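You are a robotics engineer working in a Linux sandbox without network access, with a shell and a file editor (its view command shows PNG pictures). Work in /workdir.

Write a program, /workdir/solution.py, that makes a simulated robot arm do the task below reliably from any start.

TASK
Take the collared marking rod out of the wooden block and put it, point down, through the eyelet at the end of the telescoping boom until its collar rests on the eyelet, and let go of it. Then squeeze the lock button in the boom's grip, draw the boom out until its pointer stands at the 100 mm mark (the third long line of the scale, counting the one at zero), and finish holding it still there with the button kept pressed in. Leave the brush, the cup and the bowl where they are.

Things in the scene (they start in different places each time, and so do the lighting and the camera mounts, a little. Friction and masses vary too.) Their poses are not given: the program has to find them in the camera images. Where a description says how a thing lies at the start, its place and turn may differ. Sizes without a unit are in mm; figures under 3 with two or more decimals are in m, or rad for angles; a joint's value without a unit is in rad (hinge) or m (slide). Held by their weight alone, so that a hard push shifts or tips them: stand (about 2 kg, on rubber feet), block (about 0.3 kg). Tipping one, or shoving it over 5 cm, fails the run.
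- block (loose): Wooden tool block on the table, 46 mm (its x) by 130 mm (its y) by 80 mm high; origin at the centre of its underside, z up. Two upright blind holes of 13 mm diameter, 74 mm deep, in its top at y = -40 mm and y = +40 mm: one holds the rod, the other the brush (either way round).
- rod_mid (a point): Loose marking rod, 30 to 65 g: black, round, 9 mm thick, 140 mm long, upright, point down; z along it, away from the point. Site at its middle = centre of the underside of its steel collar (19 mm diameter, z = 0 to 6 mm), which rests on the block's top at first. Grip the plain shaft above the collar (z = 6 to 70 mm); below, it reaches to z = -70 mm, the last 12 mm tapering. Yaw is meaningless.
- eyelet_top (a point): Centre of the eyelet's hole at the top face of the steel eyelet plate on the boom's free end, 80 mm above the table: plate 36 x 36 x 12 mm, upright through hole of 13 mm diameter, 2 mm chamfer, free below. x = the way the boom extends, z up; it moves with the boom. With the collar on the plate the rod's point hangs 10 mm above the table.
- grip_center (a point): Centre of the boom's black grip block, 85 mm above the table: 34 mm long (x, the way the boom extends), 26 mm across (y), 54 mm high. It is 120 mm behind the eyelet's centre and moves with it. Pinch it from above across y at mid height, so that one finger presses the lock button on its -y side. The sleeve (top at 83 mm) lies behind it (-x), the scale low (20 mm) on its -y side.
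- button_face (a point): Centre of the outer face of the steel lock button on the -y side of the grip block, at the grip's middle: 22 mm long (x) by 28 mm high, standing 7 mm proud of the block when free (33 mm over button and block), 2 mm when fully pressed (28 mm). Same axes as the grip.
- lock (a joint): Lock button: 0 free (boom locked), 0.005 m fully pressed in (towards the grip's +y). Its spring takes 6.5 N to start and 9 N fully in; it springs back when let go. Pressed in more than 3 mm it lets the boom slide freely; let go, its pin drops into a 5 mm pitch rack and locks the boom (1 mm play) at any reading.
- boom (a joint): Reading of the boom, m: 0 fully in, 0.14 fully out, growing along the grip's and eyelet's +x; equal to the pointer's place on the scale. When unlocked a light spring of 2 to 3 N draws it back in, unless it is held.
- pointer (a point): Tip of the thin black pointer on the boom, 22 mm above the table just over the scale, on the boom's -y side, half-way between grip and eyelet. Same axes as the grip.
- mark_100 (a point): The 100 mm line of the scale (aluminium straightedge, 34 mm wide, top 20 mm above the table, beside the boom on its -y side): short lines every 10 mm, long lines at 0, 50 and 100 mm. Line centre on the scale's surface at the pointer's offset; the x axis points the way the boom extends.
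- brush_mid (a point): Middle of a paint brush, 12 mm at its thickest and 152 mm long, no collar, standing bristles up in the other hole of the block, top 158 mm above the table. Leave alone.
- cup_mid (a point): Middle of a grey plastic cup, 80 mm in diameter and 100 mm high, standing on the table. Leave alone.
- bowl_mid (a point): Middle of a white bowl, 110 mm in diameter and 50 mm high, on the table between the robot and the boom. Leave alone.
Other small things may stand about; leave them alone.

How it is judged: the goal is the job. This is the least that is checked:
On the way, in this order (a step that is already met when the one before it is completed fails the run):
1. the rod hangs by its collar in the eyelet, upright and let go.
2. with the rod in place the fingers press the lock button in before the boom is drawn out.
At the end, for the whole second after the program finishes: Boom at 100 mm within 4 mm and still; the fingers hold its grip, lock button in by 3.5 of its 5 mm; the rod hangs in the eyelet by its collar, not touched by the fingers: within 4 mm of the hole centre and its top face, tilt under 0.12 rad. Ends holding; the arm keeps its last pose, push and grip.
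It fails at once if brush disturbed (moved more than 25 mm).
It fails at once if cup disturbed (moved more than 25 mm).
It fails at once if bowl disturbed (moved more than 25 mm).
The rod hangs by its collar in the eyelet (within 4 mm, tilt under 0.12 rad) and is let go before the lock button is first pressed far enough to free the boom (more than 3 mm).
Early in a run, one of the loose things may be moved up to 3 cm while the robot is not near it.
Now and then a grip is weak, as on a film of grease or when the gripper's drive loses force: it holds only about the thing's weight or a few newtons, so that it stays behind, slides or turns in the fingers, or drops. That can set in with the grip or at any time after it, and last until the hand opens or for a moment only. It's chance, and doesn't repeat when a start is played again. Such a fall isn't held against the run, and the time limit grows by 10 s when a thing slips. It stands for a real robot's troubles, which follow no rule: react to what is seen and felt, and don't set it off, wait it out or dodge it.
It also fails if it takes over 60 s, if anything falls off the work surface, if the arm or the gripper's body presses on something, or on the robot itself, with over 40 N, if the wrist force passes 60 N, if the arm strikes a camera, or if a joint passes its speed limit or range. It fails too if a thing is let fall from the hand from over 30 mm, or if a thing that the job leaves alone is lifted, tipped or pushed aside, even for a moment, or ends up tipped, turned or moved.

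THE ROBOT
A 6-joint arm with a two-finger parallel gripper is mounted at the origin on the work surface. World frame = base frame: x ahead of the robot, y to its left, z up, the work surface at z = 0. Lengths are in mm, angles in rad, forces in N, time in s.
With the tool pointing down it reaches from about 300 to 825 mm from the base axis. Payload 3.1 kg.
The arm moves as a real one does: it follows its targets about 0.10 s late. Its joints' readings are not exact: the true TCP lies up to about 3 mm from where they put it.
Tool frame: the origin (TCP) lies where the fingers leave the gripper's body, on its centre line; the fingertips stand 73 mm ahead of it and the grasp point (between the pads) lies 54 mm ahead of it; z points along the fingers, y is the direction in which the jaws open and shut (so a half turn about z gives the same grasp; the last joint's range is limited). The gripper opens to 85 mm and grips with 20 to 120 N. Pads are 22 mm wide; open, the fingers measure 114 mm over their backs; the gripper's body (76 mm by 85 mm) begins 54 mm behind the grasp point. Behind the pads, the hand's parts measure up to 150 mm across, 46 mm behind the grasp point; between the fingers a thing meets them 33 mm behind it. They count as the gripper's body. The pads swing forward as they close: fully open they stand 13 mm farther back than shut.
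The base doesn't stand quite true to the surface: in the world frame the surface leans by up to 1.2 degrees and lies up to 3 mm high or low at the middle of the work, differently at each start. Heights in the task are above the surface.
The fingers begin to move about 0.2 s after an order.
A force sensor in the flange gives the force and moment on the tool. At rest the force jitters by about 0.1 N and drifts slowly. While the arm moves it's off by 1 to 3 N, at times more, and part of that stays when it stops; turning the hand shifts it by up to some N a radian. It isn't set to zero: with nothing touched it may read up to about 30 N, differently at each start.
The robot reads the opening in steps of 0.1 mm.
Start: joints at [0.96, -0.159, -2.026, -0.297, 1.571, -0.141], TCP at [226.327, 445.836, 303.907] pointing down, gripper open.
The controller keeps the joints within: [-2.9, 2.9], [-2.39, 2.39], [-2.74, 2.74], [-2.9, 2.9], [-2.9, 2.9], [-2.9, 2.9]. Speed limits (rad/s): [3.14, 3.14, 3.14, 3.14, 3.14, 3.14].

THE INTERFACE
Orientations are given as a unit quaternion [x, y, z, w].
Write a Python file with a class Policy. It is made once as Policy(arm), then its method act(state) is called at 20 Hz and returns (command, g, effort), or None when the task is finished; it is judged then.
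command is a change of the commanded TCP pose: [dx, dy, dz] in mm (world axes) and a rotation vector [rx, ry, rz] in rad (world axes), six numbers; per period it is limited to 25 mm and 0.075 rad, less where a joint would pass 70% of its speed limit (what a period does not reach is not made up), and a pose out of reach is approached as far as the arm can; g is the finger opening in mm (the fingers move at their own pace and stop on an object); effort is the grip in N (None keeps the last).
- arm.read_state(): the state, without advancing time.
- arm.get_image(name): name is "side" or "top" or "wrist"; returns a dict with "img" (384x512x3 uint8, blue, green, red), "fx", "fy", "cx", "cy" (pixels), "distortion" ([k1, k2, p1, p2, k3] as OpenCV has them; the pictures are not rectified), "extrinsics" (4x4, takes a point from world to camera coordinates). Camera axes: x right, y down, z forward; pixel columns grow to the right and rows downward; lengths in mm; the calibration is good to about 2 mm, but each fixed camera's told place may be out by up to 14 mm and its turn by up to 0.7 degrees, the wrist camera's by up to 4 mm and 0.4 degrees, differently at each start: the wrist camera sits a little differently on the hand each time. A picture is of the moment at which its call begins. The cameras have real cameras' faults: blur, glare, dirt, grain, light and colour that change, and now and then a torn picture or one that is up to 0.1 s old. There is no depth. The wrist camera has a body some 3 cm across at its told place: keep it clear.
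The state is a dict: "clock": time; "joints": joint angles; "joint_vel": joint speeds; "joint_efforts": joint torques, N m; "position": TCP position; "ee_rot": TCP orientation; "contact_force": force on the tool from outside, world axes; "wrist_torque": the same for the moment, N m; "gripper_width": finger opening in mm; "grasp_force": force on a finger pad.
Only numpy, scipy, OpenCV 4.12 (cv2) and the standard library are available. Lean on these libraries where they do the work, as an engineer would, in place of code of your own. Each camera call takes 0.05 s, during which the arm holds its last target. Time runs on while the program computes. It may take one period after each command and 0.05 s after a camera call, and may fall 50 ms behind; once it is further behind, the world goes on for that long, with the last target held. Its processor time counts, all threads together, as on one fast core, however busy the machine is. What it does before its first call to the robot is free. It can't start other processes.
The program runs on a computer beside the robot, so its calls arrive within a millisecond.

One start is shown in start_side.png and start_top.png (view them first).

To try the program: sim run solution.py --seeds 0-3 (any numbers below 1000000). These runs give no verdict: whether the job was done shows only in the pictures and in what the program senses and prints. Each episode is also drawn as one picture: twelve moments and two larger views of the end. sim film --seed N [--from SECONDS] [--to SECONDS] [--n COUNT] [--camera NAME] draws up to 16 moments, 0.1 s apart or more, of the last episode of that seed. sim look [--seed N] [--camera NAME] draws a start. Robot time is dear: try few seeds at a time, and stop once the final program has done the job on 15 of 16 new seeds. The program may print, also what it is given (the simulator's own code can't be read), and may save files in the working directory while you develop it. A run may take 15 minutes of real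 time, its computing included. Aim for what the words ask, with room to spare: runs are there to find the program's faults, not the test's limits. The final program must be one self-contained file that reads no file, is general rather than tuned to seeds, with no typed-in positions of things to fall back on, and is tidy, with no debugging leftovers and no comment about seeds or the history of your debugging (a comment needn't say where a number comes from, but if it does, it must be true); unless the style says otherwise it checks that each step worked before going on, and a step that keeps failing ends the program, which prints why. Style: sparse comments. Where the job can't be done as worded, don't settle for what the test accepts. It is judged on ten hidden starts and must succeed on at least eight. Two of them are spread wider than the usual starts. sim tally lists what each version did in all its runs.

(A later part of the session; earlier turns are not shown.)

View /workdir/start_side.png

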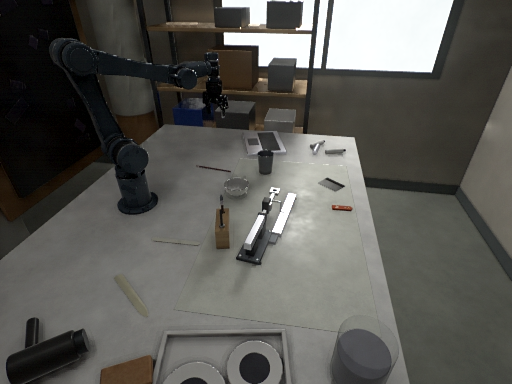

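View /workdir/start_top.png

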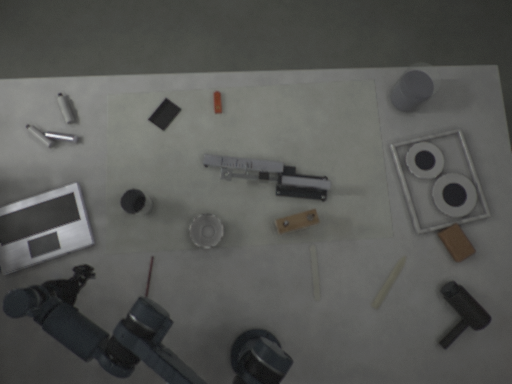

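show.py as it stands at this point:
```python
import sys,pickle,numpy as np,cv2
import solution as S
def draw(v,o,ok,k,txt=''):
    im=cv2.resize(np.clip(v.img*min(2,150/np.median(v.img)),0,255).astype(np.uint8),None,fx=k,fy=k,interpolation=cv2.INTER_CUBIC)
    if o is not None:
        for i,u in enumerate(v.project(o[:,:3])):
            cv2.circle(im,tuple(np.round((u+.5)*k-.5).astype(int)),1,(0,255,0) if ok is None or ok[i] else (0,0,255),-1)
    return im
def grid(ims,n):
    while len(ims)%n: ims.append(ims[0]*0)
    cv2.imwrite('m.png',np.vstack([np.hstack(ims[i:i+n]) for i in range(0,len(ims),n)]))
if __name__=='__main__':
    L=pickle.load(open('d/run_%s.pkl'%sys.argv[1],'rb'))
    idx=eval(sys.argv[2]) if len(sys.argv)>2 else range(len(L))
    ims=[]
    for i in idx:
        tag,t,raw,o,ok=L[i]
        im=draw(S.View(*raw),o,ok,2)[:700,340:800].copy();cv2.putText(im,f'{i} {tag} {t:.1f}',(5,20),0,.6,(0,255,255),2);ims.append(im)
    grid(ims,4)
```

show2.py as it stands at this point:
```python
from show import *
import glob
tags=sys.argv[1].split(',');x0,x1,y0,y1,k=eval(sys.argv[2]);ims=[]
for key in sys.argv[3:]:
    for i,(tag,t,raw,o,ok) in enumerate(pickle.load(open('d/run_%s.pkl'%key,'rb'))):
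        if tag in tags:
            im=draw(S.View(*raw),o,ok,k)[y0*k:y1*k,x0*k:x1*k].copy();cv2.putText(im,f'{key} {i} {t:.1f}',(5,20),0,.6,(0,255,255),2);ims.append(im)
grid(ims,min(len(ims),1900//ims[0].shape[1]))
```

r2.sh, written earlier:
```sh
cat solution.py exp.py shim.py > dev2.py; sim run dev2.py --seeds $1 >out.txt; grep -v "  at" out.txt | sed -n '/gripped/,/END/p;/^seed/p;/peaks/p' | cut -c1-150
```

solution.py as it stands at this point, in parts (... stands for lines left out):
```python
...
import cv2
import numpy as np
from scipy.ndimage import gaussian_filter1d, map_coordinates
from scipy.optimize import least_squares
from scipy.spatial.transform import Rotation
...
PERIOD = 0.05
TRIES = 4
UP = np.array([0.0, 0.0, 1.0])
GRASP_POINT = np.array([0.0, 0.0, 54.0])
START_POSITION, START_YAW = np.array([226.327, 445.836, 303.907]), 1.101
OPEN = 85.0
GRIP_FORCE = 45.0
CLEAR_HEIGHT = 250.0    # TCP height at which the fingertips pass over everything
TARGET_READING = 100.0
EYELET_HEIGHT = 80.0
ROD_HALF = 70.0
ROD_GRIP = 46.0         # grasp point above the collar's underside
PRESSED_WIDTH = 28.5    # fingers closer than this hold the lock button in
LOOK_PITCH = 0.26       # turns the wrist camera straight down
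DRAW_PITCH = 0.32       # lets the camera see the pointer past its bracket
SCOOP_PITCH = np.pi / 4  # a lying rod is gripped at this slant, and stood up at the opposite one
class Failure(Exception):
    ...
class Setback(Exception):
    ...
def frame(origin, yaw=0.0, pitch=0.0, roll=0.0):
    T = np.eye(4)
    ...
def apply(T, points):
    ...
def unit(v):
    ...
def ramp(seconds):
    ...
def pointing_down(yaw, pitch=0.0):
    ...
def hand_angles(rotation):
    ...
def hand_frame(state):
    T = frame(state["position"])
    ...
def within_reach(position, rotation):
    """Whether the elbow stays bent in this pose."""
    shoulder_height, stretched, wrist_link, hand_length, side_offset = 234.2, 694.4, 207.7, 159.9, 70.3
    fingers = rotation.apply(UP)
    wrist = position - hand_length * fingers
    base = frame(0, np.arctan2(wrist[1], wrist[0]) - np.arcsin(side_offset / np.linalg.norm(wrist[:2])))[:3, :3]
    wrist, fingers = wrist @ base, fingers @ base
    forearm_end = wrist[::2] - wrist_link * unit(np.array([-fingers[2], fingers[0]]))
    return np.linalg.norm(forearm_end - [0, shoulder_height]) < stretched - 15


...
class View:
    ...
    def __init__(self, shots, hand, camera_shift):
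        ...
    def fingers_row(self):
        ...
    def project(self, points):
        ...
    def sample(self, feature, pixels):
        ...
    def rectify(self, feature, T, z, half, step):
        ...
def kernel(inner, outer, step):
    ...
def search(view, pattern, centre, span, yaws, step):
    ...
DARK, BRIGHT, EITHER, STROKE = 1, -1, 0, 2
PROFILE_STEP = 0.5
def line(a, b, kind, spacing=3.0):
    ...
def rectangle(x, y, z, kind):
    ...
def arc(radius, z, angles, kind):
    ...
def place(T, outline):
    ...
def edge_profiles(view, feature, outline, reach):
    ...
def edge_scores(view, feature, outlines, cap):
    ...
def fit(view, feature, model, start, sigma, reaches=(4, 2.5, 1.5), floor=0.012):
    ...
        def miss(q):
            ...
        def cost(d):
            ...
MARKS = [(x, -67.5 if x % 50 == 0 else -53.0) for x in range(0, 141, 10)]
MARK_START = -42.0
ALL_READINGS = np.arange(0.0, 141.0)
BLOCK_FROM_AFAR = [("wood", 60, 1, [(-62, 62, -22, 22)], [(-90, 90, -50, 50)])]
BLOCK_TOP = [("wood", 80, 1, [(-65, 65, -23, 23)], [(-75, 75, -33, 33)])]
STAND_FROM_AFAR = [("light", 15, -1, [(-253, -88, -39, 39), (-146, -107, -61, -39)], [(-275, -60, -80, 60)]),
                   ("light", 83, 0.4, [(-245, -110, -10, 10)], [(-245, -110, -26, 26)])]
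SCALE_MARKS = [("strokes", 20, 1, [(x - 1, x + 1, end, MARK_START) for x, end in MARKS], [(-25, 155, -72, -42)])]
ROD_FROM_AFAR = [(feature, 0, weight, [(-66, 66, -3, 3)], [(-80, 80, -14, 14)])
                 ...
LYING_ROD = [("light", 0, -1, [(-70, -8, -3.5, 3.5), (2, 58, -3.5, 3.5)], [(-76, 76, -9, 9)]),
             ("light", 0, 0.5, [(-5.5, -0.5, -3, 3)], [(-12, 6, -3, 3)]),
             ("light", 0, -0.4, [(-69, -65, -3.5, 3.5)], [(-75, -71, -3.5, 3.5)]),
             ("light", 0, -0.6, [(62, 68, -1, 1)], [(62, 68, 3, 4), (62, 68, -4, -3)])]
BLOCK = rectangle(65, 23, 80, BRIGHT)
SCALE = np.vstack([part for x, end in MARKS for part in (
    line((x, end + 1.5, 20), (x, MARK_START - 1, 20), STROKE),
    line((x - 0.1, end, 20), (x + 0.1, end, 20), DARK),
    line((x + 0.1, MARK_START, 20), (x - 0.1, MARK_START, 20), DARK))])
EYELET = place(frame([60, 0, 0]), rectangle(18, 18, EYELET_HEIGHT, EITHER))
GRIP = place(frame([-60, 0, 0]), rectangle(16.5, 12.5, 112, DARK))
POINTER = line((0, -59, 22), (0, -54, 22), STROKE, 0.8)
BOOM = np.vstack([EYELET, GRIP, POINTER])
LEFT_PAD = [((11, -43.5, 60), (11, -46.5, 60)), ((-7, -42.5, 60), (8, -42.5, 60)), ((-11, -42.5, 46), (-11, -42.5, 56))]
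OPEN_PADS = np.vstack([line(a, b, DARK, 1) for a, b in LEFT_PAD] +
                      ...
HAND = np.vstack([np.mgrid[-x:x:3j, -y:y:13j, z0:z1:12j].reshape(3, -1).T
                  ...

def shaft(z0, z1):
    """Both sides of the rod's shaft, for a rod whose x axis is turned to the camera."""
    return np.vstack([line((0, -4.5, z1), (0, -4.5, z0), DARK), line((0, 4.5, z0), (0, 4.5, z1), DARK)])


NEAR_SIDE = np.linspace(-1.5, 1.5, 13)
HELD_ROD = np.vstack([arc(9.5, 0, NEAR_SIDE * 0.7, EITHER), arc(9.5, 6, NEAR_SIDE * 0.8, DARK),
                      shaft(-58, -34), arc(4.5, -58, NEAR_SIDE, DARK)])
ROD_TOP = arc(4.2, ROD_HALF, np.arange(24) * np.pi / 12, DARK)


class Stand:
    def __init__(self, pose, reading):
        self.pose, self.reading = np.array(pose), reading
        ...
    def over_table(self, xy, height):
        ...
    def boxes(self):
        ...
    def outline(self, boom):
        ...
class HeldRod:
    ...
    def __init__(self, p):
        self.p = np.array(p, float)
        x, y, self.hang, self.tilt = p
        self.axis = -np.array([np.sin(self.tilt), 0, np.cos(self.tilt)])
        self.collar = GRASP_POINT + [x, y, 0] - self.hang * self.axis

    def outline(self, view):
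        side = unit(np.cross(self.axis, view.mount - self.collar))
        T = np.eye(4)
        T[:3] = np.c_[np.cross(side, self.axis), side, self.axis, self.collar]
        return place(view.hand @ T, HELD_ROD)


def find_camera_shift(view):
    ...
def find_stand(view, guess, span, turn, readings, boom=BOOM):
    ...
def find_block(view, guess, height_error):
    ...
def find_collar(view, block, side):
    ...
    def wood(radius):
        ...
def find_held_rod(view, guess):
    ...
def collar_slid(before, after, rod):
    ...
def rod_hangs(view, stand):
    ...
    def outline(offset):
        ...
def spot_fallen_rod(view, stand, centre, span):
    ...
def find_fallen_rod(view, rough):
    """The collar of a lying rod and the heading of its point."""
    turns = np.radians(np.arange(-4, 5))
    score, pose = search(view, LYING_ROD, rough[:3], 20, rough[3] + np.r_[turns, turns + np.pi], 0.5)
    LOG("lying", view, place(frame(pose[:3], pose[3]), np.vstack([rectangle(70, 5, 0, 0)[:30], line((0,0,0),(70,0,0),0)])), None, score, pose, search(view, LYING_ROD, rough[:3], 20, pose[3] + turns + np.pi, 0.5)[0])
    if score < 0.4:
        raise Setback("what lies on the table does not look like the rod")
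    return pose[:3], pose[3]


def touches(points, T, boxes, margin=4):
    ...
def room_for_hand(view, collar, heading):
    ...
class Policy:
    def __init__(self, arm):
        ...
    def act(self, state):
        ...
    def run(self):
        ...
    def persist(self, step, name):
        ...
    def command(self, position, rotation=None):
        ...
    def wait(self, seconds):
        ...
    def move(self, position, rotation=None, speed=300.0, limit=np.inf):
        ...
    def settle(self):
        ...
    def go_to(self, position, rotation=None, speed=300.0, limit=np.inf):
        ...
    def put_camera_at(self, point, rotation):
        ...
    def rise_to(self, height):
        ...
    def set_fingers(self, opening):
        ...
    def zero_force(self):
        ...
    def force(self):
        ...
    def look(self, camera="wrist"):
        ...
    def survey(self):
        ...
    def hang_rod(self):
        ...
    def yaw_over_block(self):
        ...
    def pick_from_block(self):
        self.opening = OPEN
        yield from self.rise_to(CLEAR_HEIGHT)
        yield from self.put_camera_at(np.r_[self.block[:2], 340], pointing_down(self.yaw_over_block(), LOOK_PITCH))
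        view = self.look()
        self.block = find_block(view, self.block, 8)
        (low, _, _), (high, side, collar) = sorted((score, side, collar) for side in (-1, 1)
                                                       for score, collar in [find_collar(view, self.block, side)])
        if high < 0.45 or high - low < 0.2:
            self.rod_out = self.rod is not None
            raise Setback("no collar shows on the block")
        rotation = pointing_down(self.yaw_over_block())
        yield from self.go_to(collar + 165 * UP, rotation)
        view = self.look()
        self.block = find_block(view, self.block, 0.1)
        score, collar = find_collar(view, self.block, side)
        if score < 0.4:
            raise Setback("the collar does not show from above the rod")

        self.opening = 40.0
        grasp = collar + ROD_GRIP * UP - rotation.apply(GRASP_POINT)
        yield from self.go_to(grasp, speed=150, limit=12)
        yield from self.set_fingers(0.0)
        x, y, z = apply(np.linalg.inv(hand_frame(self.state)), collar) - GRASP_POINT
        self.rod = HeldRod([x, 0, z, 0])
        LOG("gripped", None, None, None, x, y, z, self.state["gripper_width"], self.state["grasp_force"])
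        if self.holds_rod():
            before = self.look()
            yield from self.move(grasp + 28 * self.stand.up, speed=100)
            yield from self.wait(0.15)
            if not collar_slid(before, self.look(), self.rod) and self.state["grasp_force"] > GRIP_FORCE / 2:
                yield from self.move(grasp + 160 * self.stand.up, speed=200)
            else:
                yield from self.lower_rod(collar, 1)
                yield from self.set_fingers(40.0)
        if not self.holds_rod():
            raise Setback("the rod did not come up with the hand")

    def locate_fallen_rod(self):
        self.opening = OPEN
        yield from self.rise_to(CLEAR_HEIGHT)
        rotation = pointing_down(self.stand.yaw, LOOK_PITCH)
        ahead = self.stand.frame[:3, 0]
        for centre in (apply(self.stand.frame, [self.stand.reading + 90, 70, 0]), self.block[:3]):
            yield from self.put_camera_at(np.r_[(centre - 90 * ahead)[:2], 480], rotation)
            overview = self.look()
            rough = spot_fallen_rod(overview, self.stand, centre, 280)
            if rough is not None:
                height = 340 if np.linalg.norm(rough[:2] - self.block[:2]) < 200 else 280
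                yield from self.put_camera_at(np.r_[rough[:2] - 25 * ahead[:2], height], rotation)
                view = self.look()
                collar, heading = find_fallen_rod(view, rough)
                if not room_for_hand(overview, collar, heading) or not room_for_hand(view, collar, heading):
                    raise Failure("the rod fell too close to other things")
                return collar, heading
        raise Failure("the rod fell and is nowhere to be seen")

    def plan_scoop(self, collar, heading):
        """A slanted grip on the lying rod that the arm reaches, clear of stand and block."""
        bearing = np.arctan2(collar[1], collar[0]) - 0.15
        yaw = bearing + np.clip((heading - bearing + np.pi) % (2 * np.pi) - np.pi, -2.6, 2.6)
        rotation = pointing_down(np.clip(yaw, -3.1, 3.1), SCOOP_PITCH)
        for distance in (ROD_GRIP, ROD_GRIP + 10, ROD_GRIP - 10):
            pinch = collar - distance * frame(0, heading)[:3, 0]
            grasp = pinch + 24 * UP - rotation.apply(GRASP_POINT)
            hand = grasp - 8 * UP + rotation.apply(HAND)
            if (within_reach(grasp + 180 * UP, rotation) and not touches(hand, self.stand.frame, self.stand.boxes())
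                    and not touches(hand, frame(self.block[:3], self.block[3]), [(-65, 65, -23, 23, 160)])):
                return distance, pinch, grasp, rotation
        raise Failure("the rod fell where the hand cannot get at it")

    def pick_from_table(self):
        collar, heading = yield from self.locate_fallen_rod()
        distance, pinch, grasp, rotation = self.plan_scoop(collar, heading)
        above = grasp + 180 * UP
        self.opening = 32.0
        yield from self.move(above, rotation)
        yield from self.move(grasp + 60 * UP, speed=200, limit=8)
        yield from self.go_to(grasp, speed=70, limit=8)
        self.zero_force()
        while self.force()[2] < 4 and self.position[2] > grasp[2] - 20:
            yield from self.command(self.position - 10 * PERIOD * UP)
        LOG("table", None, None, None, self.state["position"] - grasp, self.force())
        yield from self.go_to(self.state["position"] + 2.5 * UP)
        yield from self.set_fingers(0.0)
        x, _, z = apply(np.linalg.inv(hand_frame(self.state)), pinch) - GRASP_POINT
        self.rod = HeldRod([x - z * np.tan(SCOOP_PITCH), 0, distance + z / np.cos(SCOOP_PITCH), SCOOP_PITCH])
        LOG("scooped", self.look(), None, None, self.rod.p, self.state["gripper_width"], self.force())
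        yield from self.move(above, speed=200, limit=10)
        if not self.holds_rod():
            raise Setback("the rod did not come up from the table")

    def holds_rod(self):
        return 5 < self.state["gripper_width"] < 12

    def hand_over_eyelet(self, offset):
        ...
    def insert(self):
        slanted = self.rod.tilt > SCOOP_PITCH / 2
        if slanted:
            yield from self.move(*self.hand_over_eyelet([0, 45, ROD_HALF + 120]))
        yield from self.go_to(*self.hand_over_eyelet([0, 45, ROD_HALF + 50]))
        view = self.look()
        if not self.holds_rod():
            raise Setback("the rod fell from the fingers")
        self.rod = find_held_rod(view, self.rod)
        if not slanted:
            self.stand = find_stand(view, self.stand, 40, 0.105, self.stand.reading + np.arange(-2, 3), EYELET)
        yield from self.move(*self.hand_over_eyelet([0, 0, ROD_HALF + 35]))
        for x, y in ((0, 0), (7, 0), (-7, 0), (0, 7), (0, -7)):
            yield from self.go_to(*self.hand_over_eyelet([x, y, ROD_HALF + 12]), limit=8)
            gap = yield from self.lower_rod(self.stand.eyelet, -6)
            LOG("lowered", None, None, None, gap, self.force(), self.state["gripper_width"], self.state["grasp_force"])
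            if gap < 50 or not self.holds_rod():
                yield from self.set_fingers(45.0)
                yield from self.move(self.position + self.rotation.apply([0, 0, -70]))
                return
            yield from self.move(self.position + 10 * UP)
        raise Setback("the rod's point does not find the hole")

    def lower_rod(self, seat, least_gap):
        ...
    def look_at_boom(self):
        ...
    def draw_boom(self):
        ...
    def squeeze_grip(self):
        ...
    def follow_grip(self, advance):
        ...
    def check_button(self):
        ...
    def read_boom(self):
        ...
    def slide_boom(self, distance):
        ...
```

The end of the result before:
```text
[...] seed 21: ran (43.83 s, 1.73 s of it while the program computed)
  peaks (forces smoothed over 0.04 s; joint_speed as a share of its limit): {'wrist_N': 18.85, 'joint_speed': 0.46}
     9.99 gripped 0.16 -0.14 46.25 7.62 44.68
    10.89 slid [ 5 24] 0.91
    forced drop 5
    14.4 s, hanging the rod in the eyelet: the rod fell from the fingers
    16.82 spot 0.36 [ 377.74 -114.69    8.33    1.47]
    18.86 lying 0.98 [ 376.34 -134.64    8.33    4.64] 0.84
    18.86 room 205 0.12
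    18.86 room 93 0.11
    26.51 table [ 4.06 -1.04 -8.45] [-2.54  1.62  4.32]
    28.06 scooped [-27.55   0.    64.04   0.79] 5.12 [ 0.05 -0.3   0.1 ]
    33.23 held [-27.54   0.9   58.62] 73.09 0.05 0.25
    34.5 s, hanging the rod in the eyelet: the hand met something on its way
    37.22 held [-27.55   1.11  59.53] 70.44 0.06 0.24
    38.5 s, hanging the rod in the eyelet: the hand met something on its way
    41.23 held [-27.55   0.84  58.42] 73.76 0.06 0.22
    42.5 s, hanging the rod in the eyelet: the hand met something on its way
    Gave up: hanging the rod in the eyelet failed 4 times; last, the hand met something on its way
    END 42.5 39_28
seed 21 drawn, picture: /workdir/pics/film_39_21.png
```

```bash
cd /workdir; python3 - <<'E'
from show import *
ims=[]
for k in ('32_4','39_28'):
    for tag,t,raw,o,ok in pickle.load(open(f'd/run_{k}.pkl','rb')):
        if tag in('lying','scooped') or (tag=='held' and t<35): ims.append(draw(S.View(*raw),o,ok,2))
grid(ims,2)
E
```

View /workdir/m.png

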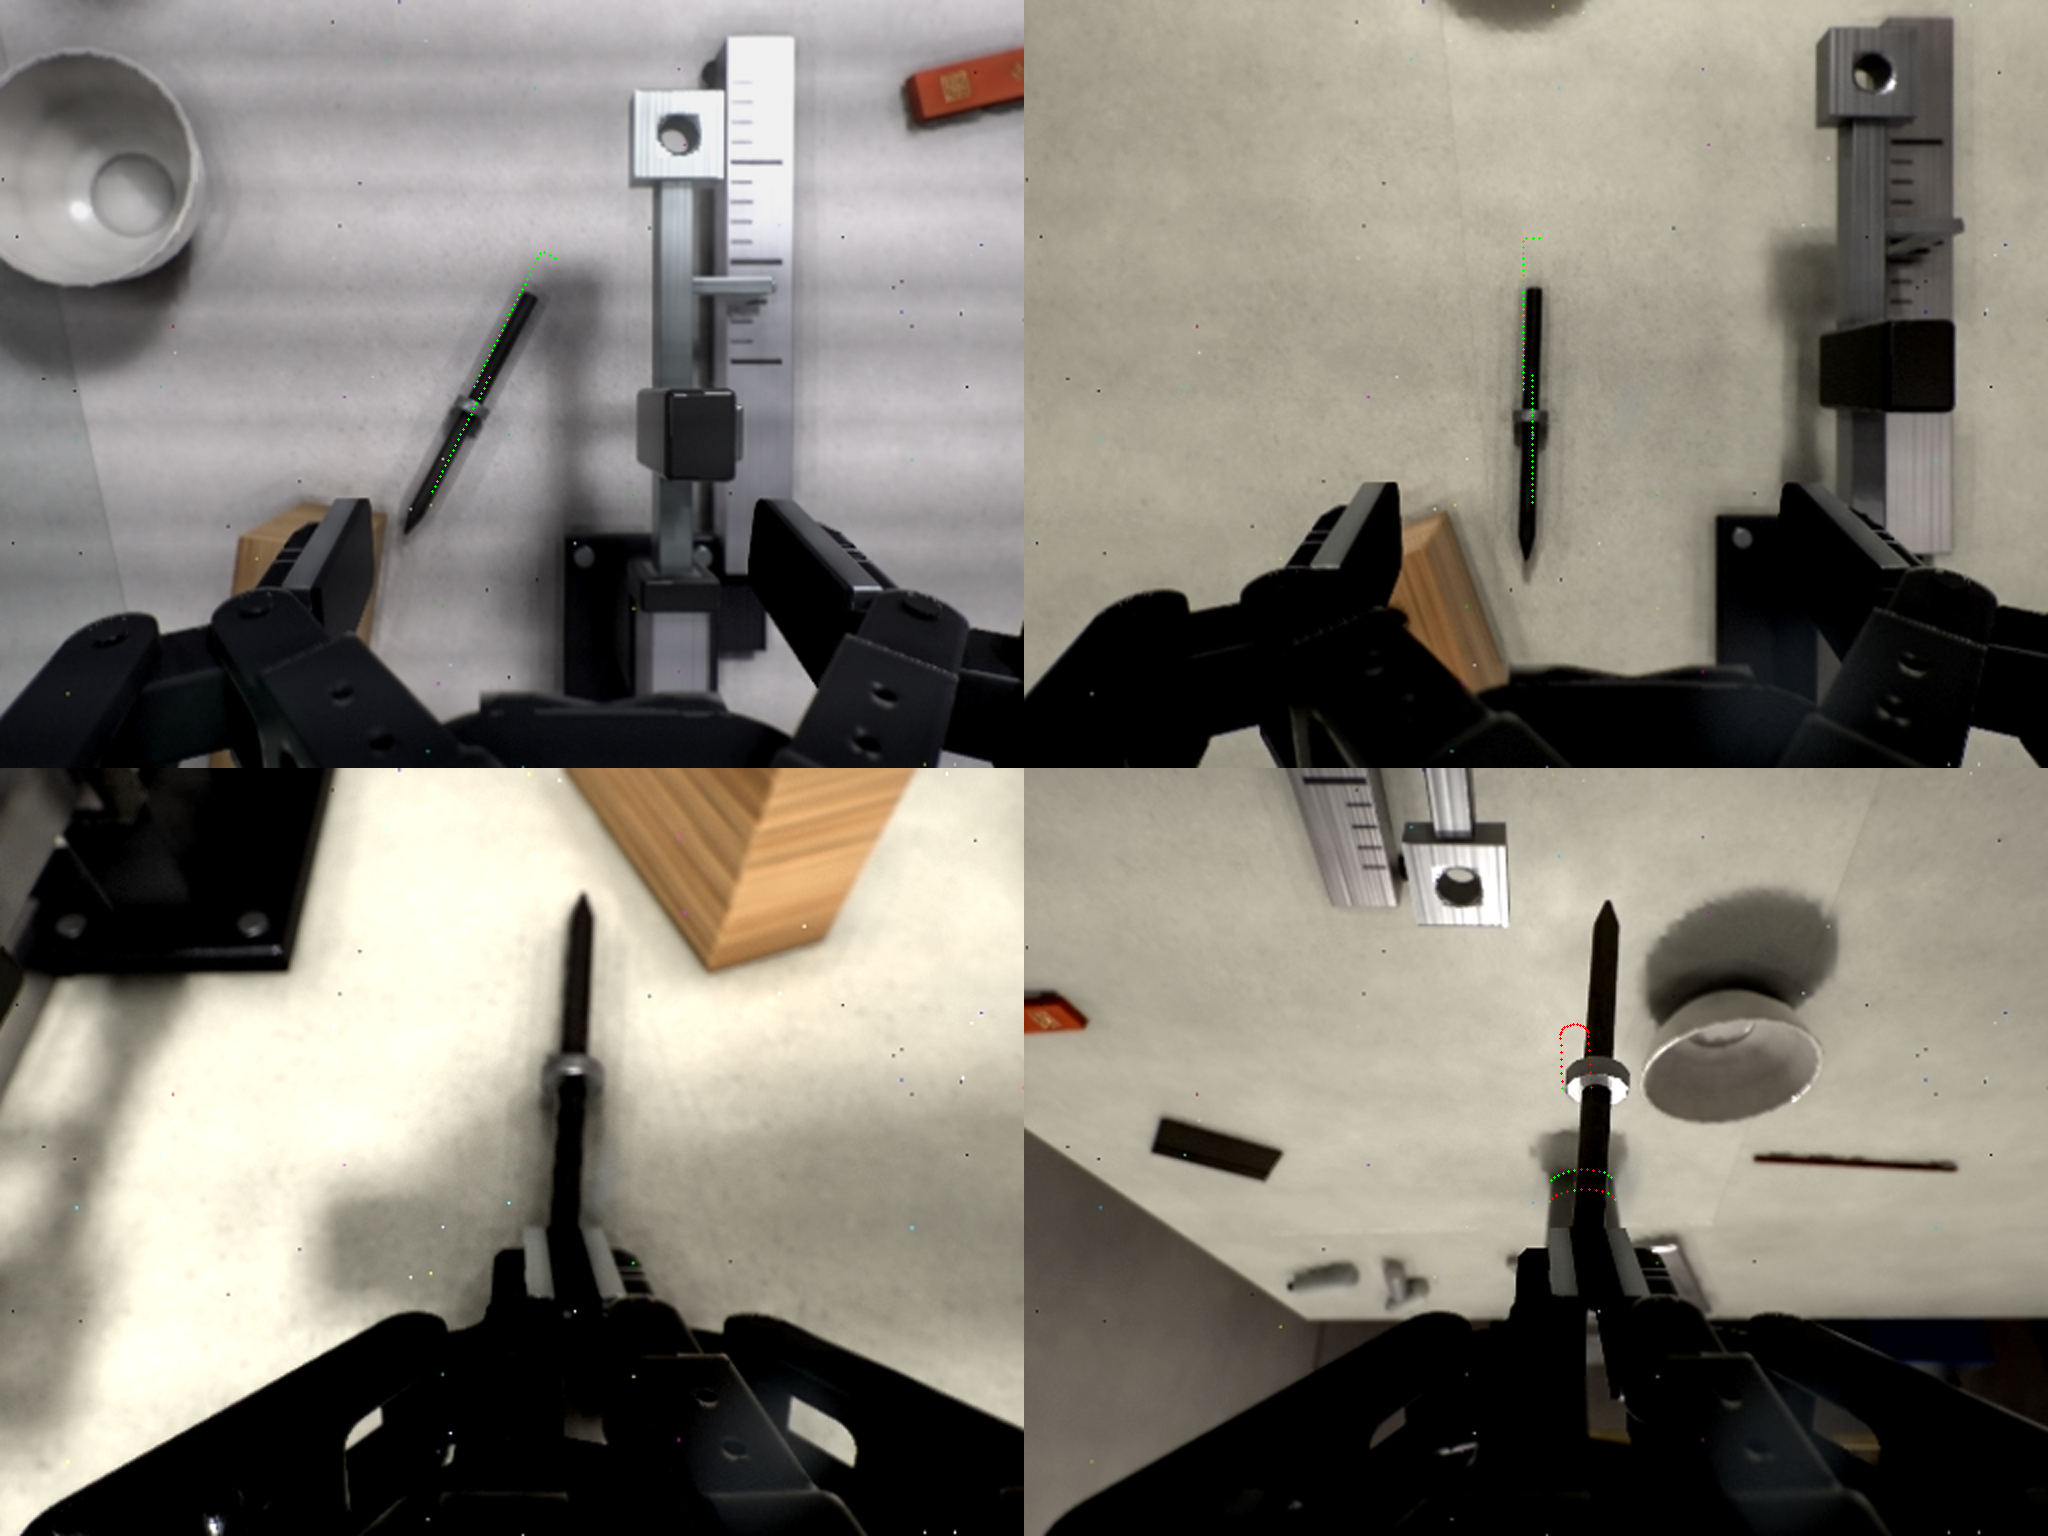

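```bash
cd /workdir; python3 - <<'E'
s=open('solution.py').read()
def rep(a,b):
    global s
    assert s.count(a)==1,a
    s=s.replace(a,b)
rep("search(view, LYING_ROD, rough[:3], 20, rough[3] + np.r_[turns, turns + np.pi], 0.5)","search(view, LYING_ROD, rough[:3], 60, rough[3] + np.r_[turns, turns + np.pi], 0.5)")
rep("search(view, LYING_ROD, rough[:3], 20, pose[3]","search(view, LYING_ROD, rough[:3], 60, pose[3]")
rep("if score < 0.4:\n        raise Setback(\"what","if score < 0.6:\n        raise Setback(\"what")
rep('''HELD_ROD = np.vstack([arc(9.5, 0, NEAR_SIDE * 0.7, EITHER), arc(9.5, 6, NEAR_SIDE * 0.8, DARK),
                      shaft(-58, -34), arc(4.5, -58, NEAR_SIDE, DARK)])''','''ROD_FROM_ABOVE = np.vstack([arc(9.5, 0, NEAR_SIDE * 0.7, EITHER), arc(9.5, 6, NEAR_SIDE * 0.8, DARK),
                            shaft(-58, -34), arc(4.5, -58, NEAR_SIDE, DARK)])
ROD_FROM_ASIDE = np.vstack([arc(9.5, 0, NEAR_SIDE * 0.8, EITHER), arc(9.5, 6, NEAR_SIDE * 0.8, EITHER), shaft(-56, -14),
                            line((0, -4.3, -59), (0, -1.2, -69), DARK, 1), line((0, 1.2, -69), (0, 4.3, -59), DARK, 1)])''')
rep('''        self.collar = GRASP_POINT + [x, y, 0] - self.hang * self.axis
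''','''        self.collar = GRASP_POINT + [x, y, 0] - self.hang * self.axis
        self.slanted = self.tilt > SCOOP_PITCH / 2
''')
rep("return place(view.hand @ T, HELD_ROD)","return place(view.hand @ T, ROD_FROM_ASIDE if self.slanted else ROD_FROM_ABOVE)")
rep("        slanted = self.rod.tilt > SCOOP_PITCH / 2\n        if slanted:","        if self.rod.slanted:")
rep("if not slanted:","if not self.rod.slanted:")
rep("return 5 < self.state","return 3 < self.state")
rep("grasp = pinch + 24 * UP","grasp = pinch + 21 * UP")
rep("hand = grasp - 8 * UP","hand = grasp - 6 * UP")
rep("(centre - 90 * ahead)[:2], 480","(centre - 120 * ahead)[:2], 480")
open('solution.py','w').write(s)
E
bash r2.sh 21-21
```

```text
seed 21: stopped at 60.00 s: out of time (60.0 s, 1.88 s of it while the program computed)
  peaks (forces smoothed over 0.04 s; joint_speed as a share of its limit): {'wrist_N': 8.49, 'joint_speed': 0.45}
    10.01 gripped 0.18 -0.14 46.25 7.62 44.62
    10.91 slid [ 5 24] 0.92
    forced drop 5
    14.5 s, hanging the rod in the eyelet: the rod fell from the fingers
    16.94 spot 0.56 [375.33 -99.99   8.3    1.52]
    18.93 lying 2.14 [ 371.15 -159.84    8.3     4.64] 1.76
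    18.93 room 169 0.12
    18.93 room 181 0.12
    26.38 table [ 6.25 -1.61 -5.28] [-3.43  2.26  6.74]
    27.93 scooped [-28.83   0.    63.98   0.79] 5.88 [ 0.1   0.2  -0.42]
    33.12 held [-28.83  -0.15  66.86] 95.05 0.06 0.16
    35.27 lowered 74.68 [0.49 0.72 5.05] 5.88 43.56
    37.02 lowered 74.84 [ 0.72 -0.25  5.02] 5.88 43.3
    39.07 lowered 71.76 [-0.04  0.85  5.06] 5.88 43.51
    40.82 lowered 74.93 [-0.09 -0.01  5.3 ] 5.88 43.46
    42.57 lowered 74.82 [1.01 0.79 5.49] 5.88 43.26
    42.9 s, hanging the rod in the eyelet: the rod's point does not find the hole
    45.67 held [-28.83   1.15  66.07] 95.3 0.06 0.23
    47.82 lowered 74.71 [1.04 1.15 4.57] 5.88 43.66
    49.62 lowered 74.83 [0.04 0.35 5.07] 5.88 43.49
    51.72 lowered 71.76 [ 0.78 -0.2   5.34] 5.88 43.6
    53.52 lowered 74.69 [0.68 1.09 6.97] 5.88 43.98
    55.27 lowered 74.81 [0.48 0.86 5.38] 5.88 43.34
    55.6 s, hanging the rod in the eyelet: the rod's point does not find the hole
    58.38 held [-28.83   1.22  66.16] 94.98 0.06 0.24
seed 21 drawn, picture: /workdir/pics/film_40_21.png
seed 21 drawn, picture: /workdir/pics/film_40_21.png
1 run
```

```bash
cd /workdir; sed -i 's/rough\[:3\], 60,/rough[:3], 80,/g' solution.py; cp exp.py exp0.py; cat >> exp.py <<'E'
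_f=find_held_rod
def find_held_rod(v,g):
    LOG('guess',v,g.outline(v),None,g.p); r=_f(v,g); raise Failure('stop')
E
bash r2.sh 21-21;  python3 - <<'E'
from show import *
ims=[]
for k in ('39_28',):
    for tag,t,raw,o,ok in pickle.load(open(f'd/run_{k}.pkl','rb')):
        if tag in('lying','scooped','guess','held'): ims.append(draw(S.View(*raw),o,ok,3)[:1000,550:1030])
grid(ims,4)
E
```

View /workdir/m.png

```text
seed 21: ran (42.85 s, 1.3 s of it while the program computed)
  peaks (forces smoothed over 0.04 s; joint_speed as a share of its limit): {'wrist_N': 2.56, 'joint_speed': 0.6}
    10.34 gripped -0.01 -0.03 46.04 7.62 44.6
    10.54  !! w 7.6->8.1 f 45->28 [ 336. -314.  186.]
    11.24 slid [ 4 26] 0.87
    13.0 s, hanging the rod in the eyelet: the rod did not come up with the hand
    14.84 block [ 324.37 -274.62    5.99    1.86] 0.97
    14.84 collar 0.92 [ 1.44 -0.17] 0.79
    14.84 collar 0.49 [-2.73  1.48] 0.5
    16.35 block [ 324.32 -274.94    5.99    1.86] 0.97
    16.35 collar 0.91 [ 1.39 -0.25] 0.75
    18.20 gripped 0.02 -0.23 46.24 7.62 44.4
    19.10 slid [ 5 24] 0.88
    forced drop 31
    22.1 s, hanging the rod in the eyelet: the rod fell from the fingers
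    24.56 spot 0.72 [395.19 -21.93   8.33   0.  ]
    26.82 lying 2.21 [396.69 -21.43   8.33   0.  ] 1.4
    26.82 room 0 0.03
    26.82 room 0 0.02
    31.3 s, hanging the rod in the eyelet: the arm did not reach its pose
    34.92 spot 0.71 [395.19 -21.93   8.33   0.  ]
    37.10 lying 2.2 [396.69 -21.43   8.33   0.  ] 1.41
    37.10 room 0 0.03
    37.10 room 0 0.03
    41.5 s, hanging the rod in the eyelet: the arm did not reach its pose
    Gave up: hanging the rod in the eyelet failed 4 times; last, the arm did not reach its pose
    END 41.5 39_28
seed 21 drawn, picture: /workdir/pics/film_41_21.png
```

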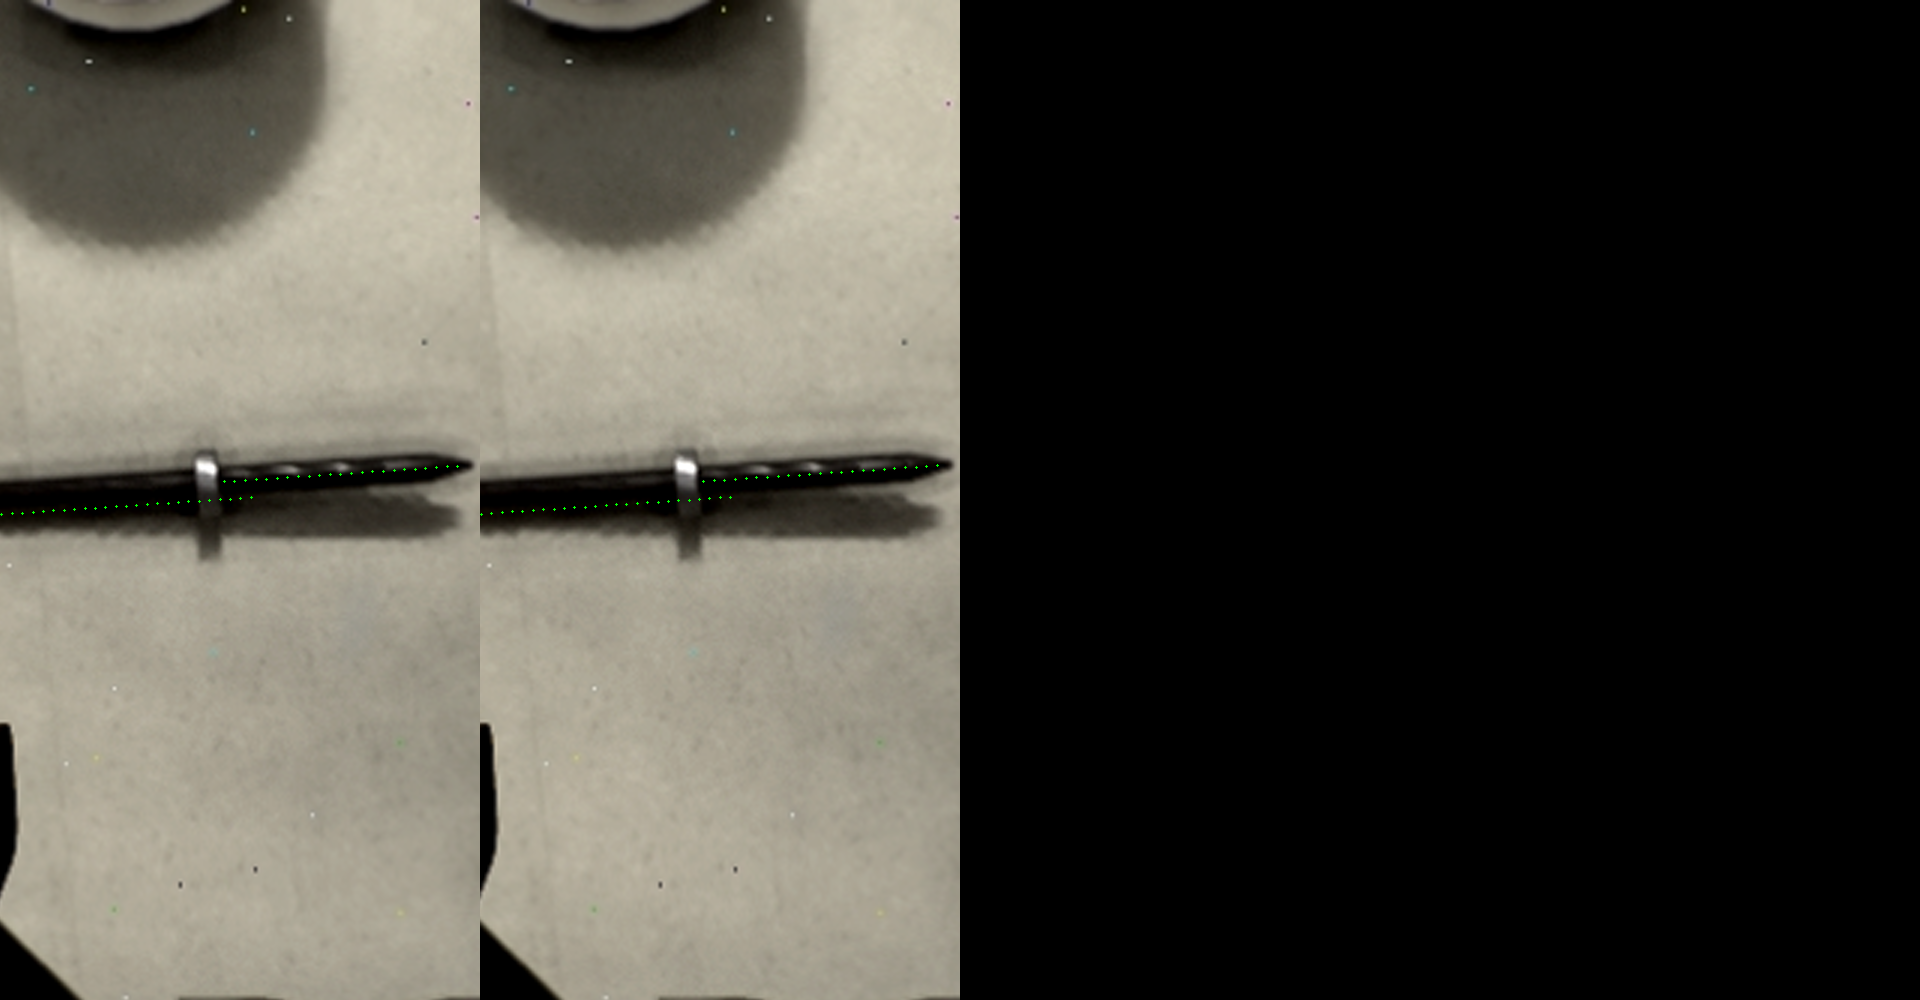

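```bash
cd /workdir; python3 show2.py collar 200,330,110,290,3 39_28; cp m.png m2.png; python3 - <<'E'
s=open('solution.py').read()
def rep(a,b):
    global s
    assert s.count(a)==1,a
    s=s.replace(a,b)
rep('"""Whether the elbow stays bent in this pose."""','"""Whether the elbow is neither stretched nor folded up in this pose."""')
rep("return np.linalg.norm(forearm_end - [0, shoulder_height]) < stretched - 15","return 180 < np.linalg.norm(forearm_end - [0, shoulder_height]) < stretched - 15")
rep("(ROD_GRIP, ROD_GRIP + 10, ROD_GRIP - 10)","(32, 44, 56)")
rep("within_reach(grasp + 180 * UP, rotation) and not touches(hand, self.stand.frame, self.stand.boxes())","all(within_reach(grasp + lift * UP, rotation) for lift in (0, 90, 180))\n                    and not touches(hand, self.stand.frame, self.stand.boxes())")
rep('''        yield from self.go_to(self.state["position"] + 2.5 * UP)
''','''        yield from self.command(np.r_[self.position[:2], self.state["position"][2] + 0.5])
''')
open('solution.py','w').write(s)
E
sed -i 's/when=int(.*$/when=5/' exp.py exp0.py; bash r2.sh 21-21;  python3 - <<'E'
from show import *
ims=[]
for k in ('39_28',):
    for tag,t,raw,o,ok in pickle.load(open(f'd/run_{k}.pkl','rb')):
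        if tag in('lying','scooped','guess','held'): ims.append(draw(S.View(*raw),o,ok,3)[:1000,550:1030])
grid(ims,4)
E
```

View /workdir/m.png

View /workdir/m2.png

```text
seed 21: ran (33.56 s, 1.16 s of it while the program computed)
  peaks (forces smoothed over 0.04 s; joint_speed as a share of its limit): {'wrist_N': 8.55, 'joint_speed': 0.45}
    10.06 gripped 0.18 -0.14 46.25 7.62 44.63
    10.96 slid [ 5 24] 0.93
    forced drop 5
    14.5 s, hanging the rod in the eyelet: the rod fell from the fingers
    17.00 spot 0.54 [ 374.52 -141.45    8.33    1.41]
    19.12 lying 2.34 [ 373.53 -160.45    8.33    4.61] 1.72
    19.12 room 161 0.11
    19.12 room 0 0.02
    26.37 table [ 0.06  0.07 -5.18] [-2.73  2.2   5.64]
    27.07 scooped [-23.22   0.    47.58   0.79] 6.75 [-3.67  2.26  5.99]
    28.02  !! w 6.8->8.4 f 43->9 [380. -91. 184.]
    31.87 guess [-23.22   0.    47.58   0.79]
    32.26 held [-23.27   0.25  49.5 ] 69.35 0.2 0.95
    Gave up: stop
    END 31.7 39_28
seed 21 drawn, picture: /workdir/pics/film_42_21.png
```

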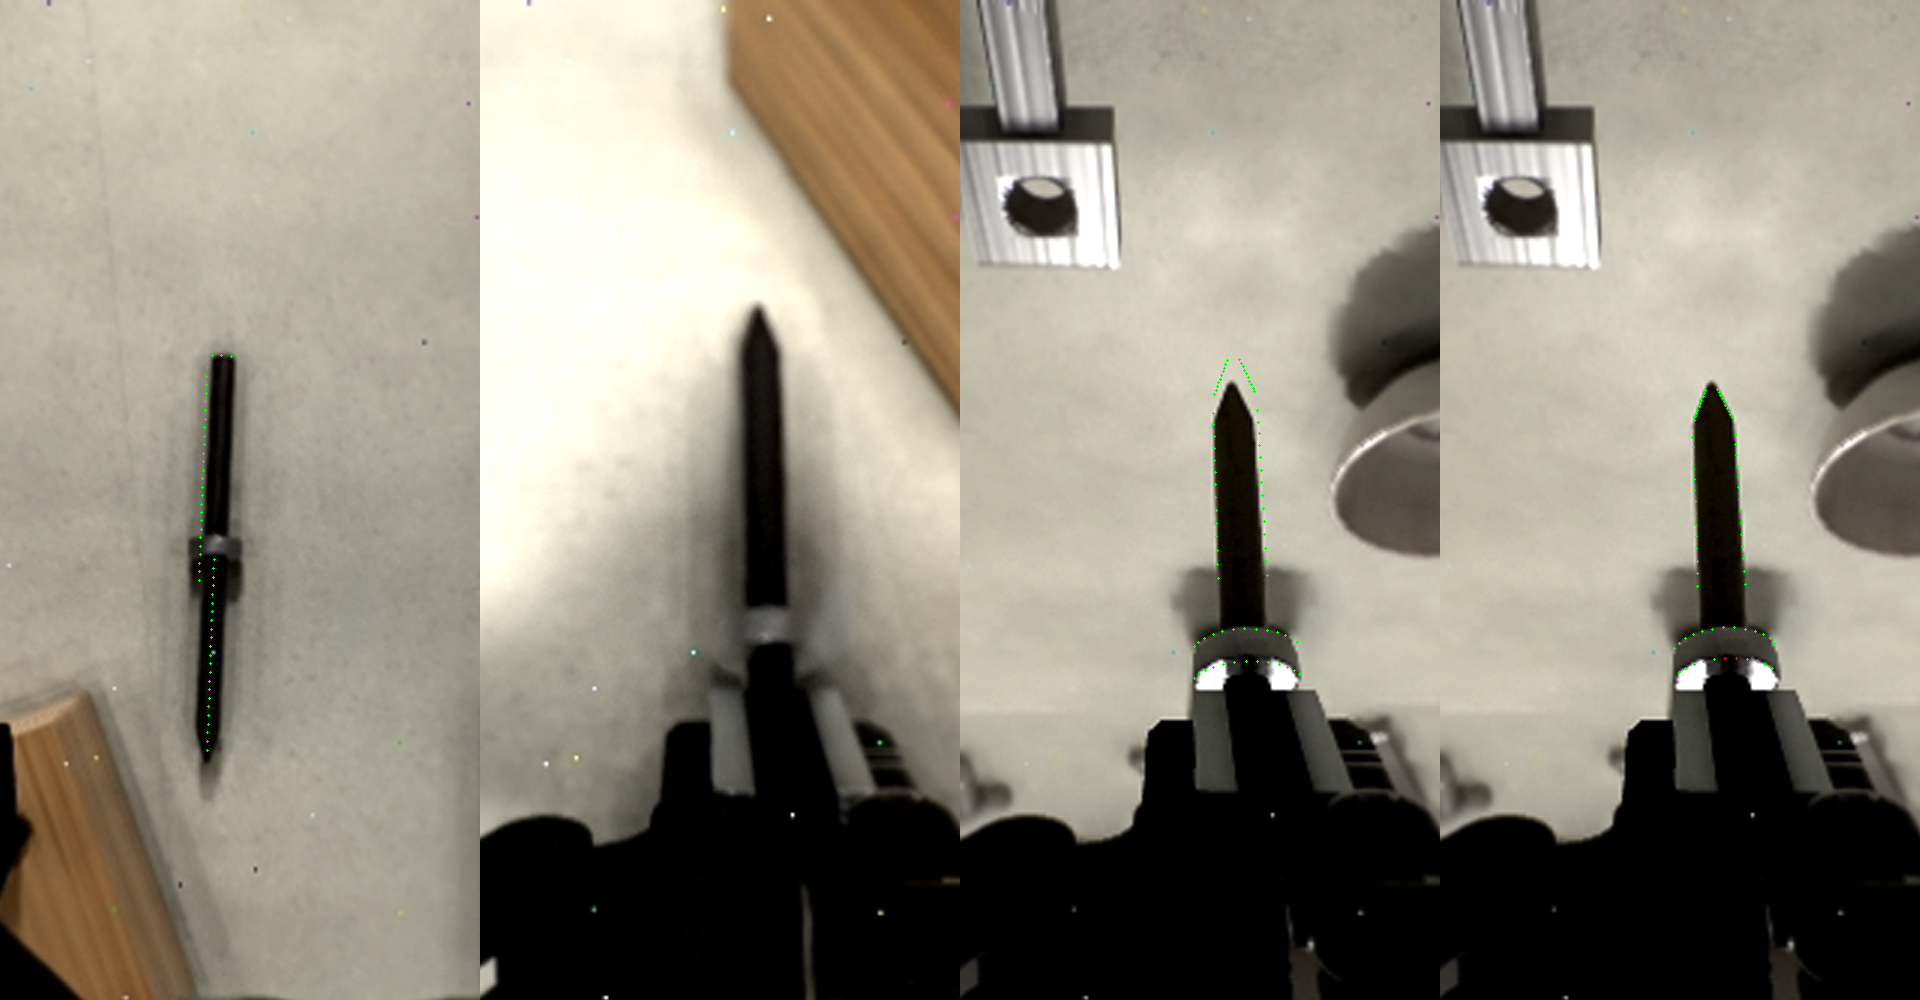

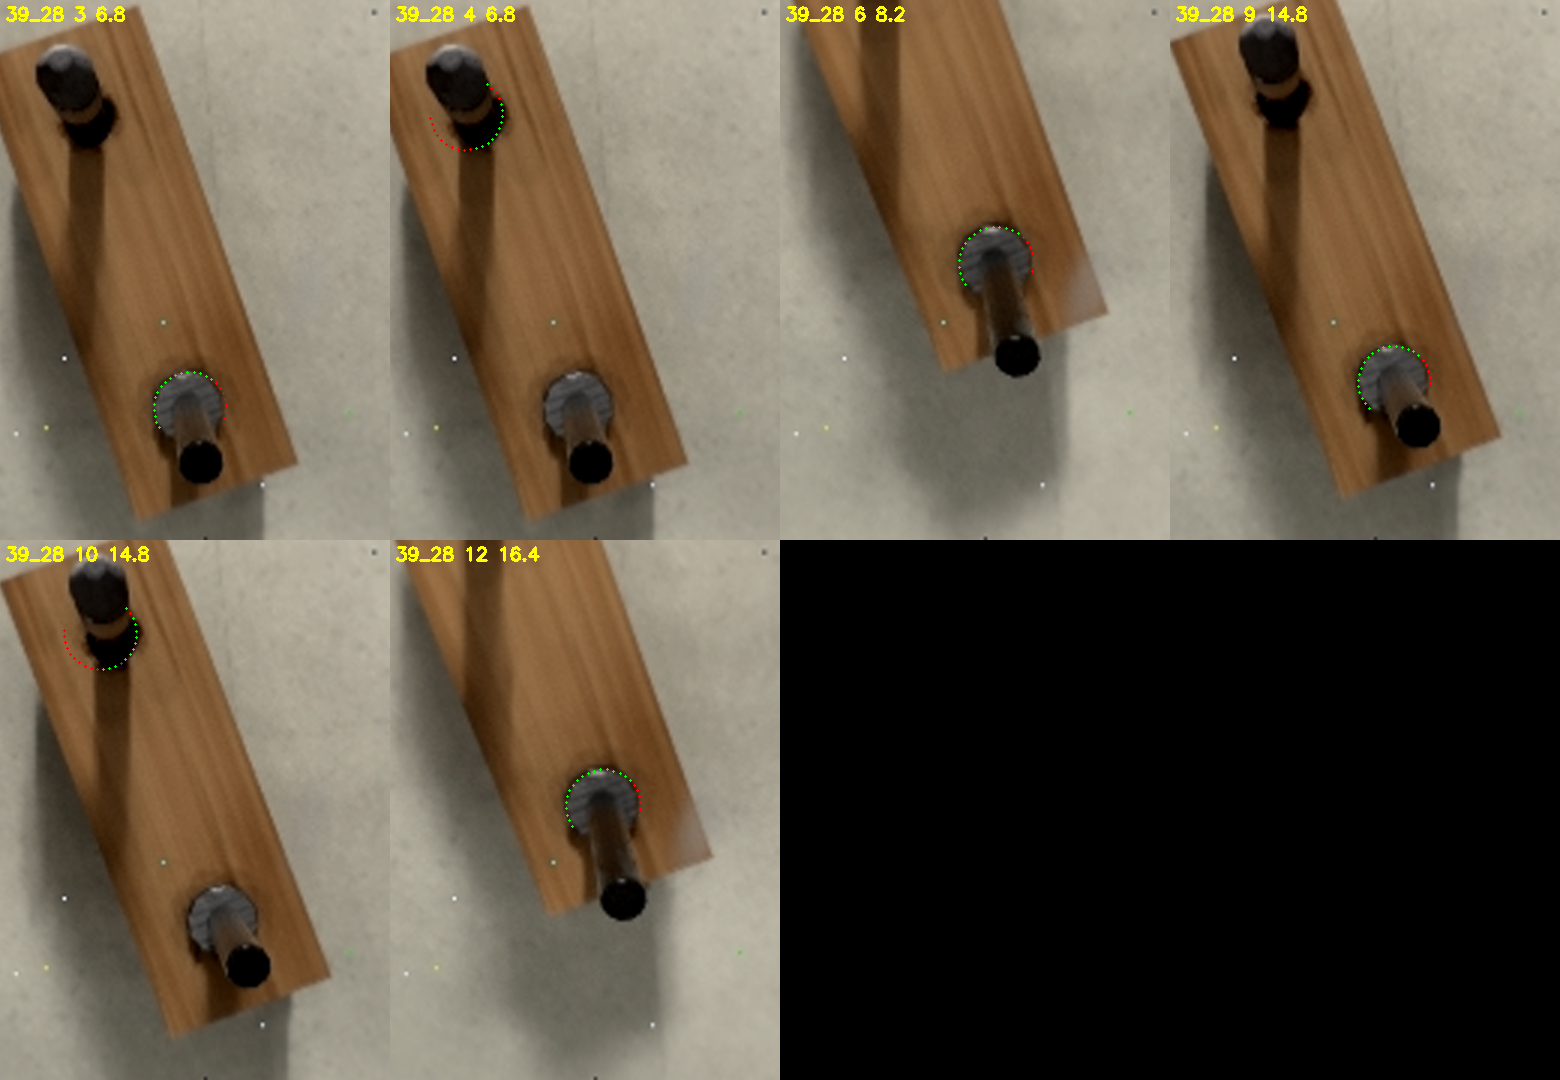

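```bash
cd /workdir; sed -i 's/if high < 0.45 or high - low < 0.2:/if high < 0.62 or high - low < 0.15:/; s/        if score < 0.4:$/        if score < 0.5:/' solution.py; cp exp0.py exp.py; bash r2.sh 21-21; sed -i 's/when=5/when=31/' exp.py; bash r2.sh 18-18
cat > exp.py <<'E'

_fg=Policy.follow_grip
def fg(self,a):
    if a>0: self.n=getattr(self,'n',0)+1
    if a>0 and self.n==12: self.opening=33.5; print('forced release')
    yield from _fg(self,a)
Policy.follow_grip=fg
E
bash r2.sh 9-9
```

```text
seed 21: ran (51.91 s, 1.36 s of it while the program computed)
  peaks (forces smoothed over 0.04 s; joint_speed as a share of its limit): {'wrist_N': 17.84, 'joint_speed': 0.44}
    10.04 gripped 0.09 -0.12 46.18 7.62 44.54
    10.94 slid [ 5 24] 0.91
    forced drop 5
    14.5 s, hanging the rod in the eyelet: the rod fell from the fingers
    16.97 spot 0.55 [ 386.7  -102.9     8.3     1.41]
    19.00 lying 2.43 [ 376.82 -162.08    8.3     4.56] 1.74
    19.00 room 152 0.11
    19.00 room 155 0.13
    26.30 table [ 0.1   0.02 -5.2 ] [-2.7   3.45  5.63]
    27.00 scooped [-23.19   0.    47.78   0.79] 6.75 [-3.82  2.41  5.98]
    32.22 held [-23.24   0.33  49.57] 88.37 0.2 0.96
    36.92 lowered 2.37 [-2.23  0.19  7.82] 6.75 44.36
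    43.76 stand [ 513.99 -128.45    1.35] [86.06  0.37  0.15] 44.13 0.96 0.87 0.86
    43.76 hangs [-0.96 -1.32] 0.19 0.79
    47.06 stand [ 513.95 -128.98    3.7 ] [85.8   0.32  0.46] 44.27 0.88 0.52 0.83
    47.06 slip -0.86 27.25 43.56 [-1.82  3.09  8.54]
    49.91 stand [ 513.72 -128.93    3.47] [85.88  0.31  0.47] 100.13 0.67 0.48 0.79
    49.91 slip -0.86 27.25 43.96 [-2.22  2.15  9.72]
    50.61 stand [ 513.72 -128.94    3.53] [85.88  0.32  0.48] 100.1 0.69 0.48 0.79
    50.61 slip -0.84 27.25 43.96 [-2.02  2.31  9.67]
    Done: the rod hangs in the eyelet and the boom is held at 100.1 mm.
    END 50.4 39_28
seed 21 drawn, picture: /workdir/pics/film_43_21.png
seed 18: ran (19.74 s, 0.79 s of it while the program computed)
  peaks (forces smoothed over 0.04 s; joint_speed as a share of its limit): {'wrist_N': 3.01, 'joint_speed': 0.31}
     9.78 gripped 0.12 -0.14 46.18 7.62 44.59
    10.68 slid [ 5 24] 0.91
    forced drop 31
    13.7 s, hanging the rod in the eyelet: the rod fell from the fingers
    15.73 spot 0.47 [640.17 207.34  13.3    0.37]
    18.44 lying 1.71 [637.59 208.49  13.3    3.51] 1.29
    18.44 room 539 0.29
    Gave up: the rod fell too close to other things
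    END 18.0 28_44
seed 18 drawn, picture: /workdir/pics/film_44_18.png
seed 9: ran (37.3 s, 1.15 s of it while the program computed)
  peaks (forces smoothed over 0.04 s; joint_speed as a share of its limit): {'wrist_N': 21.38, 'joint_speed': 0.35}
    10.12 gripped 0.11 -0.21 46.25 7.62 44.74
    11.03 slid [ 6 24] 0.76
    14.38 held [ 0.08 -0.17 43.16] 0.54 0.18 0.89
    14.48 stand [641.4   54.59  -2.58] [103.21  -0.41   0.01] 55.41 0.84 0.62 0.0
    19.53 lowered 0.2 [-1.39 -0.63  6.04] 7.62 45.17
    22.82 stand [641.61  54.52  -2.24] [102.69   0.03   0.33] 54.75 0.94 0.91 0.83
    22.82 hangs [0.21 0.03] 0.18 0.92
    26.17 stand [641.89  54.03  -1.83] [102.43  -0.12   0.38] 49.89 0.83 0.53 0.83
    26.17 slip 0.42 27.25 43.84 [-2.39  0.29  8.27]
    forced release
    27.0 s, drawing the boom out: the button is not held in (fingers 32.6 mm apart)
    29.69 stand [641.26  54.61  -2.02] [102.76   0.04   0.48] 64.68 0.96 0.88 0.8
    29.69 hangs [ 0.12 -0.33] 0.17 0.79
    32.89 stand [642.09  54.37  -2.08] [102.4   -0.19   0.46] 64.41 0.91 0.55 0.8
    32.89 slip 0.19 27.25 43.65 [-2.37  2.02  7.92]
    35.29 stand [641.77  54.31  -2.05] [102.37  -0.08   0.47] 100.13 0.67 0.59 0.8
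    35.29 slip 0.14 27.25 44.52 [-3.66  0.84  9.17]
    35.94 stand [641.75  54.3   -1.97] [102.36  -0.04   0.47] 100.08 0.66 0.57 0.8
    35.94 slip 0.13 27.25 44.52 [-3.63  0.68  9.08]
    Done: the rod hangs in the eyelet and the boom is held at 100.1 mm.
    END 35.8 25_16
seed 9 drawn, picture: /workdir/pics/film_45_9.png
```

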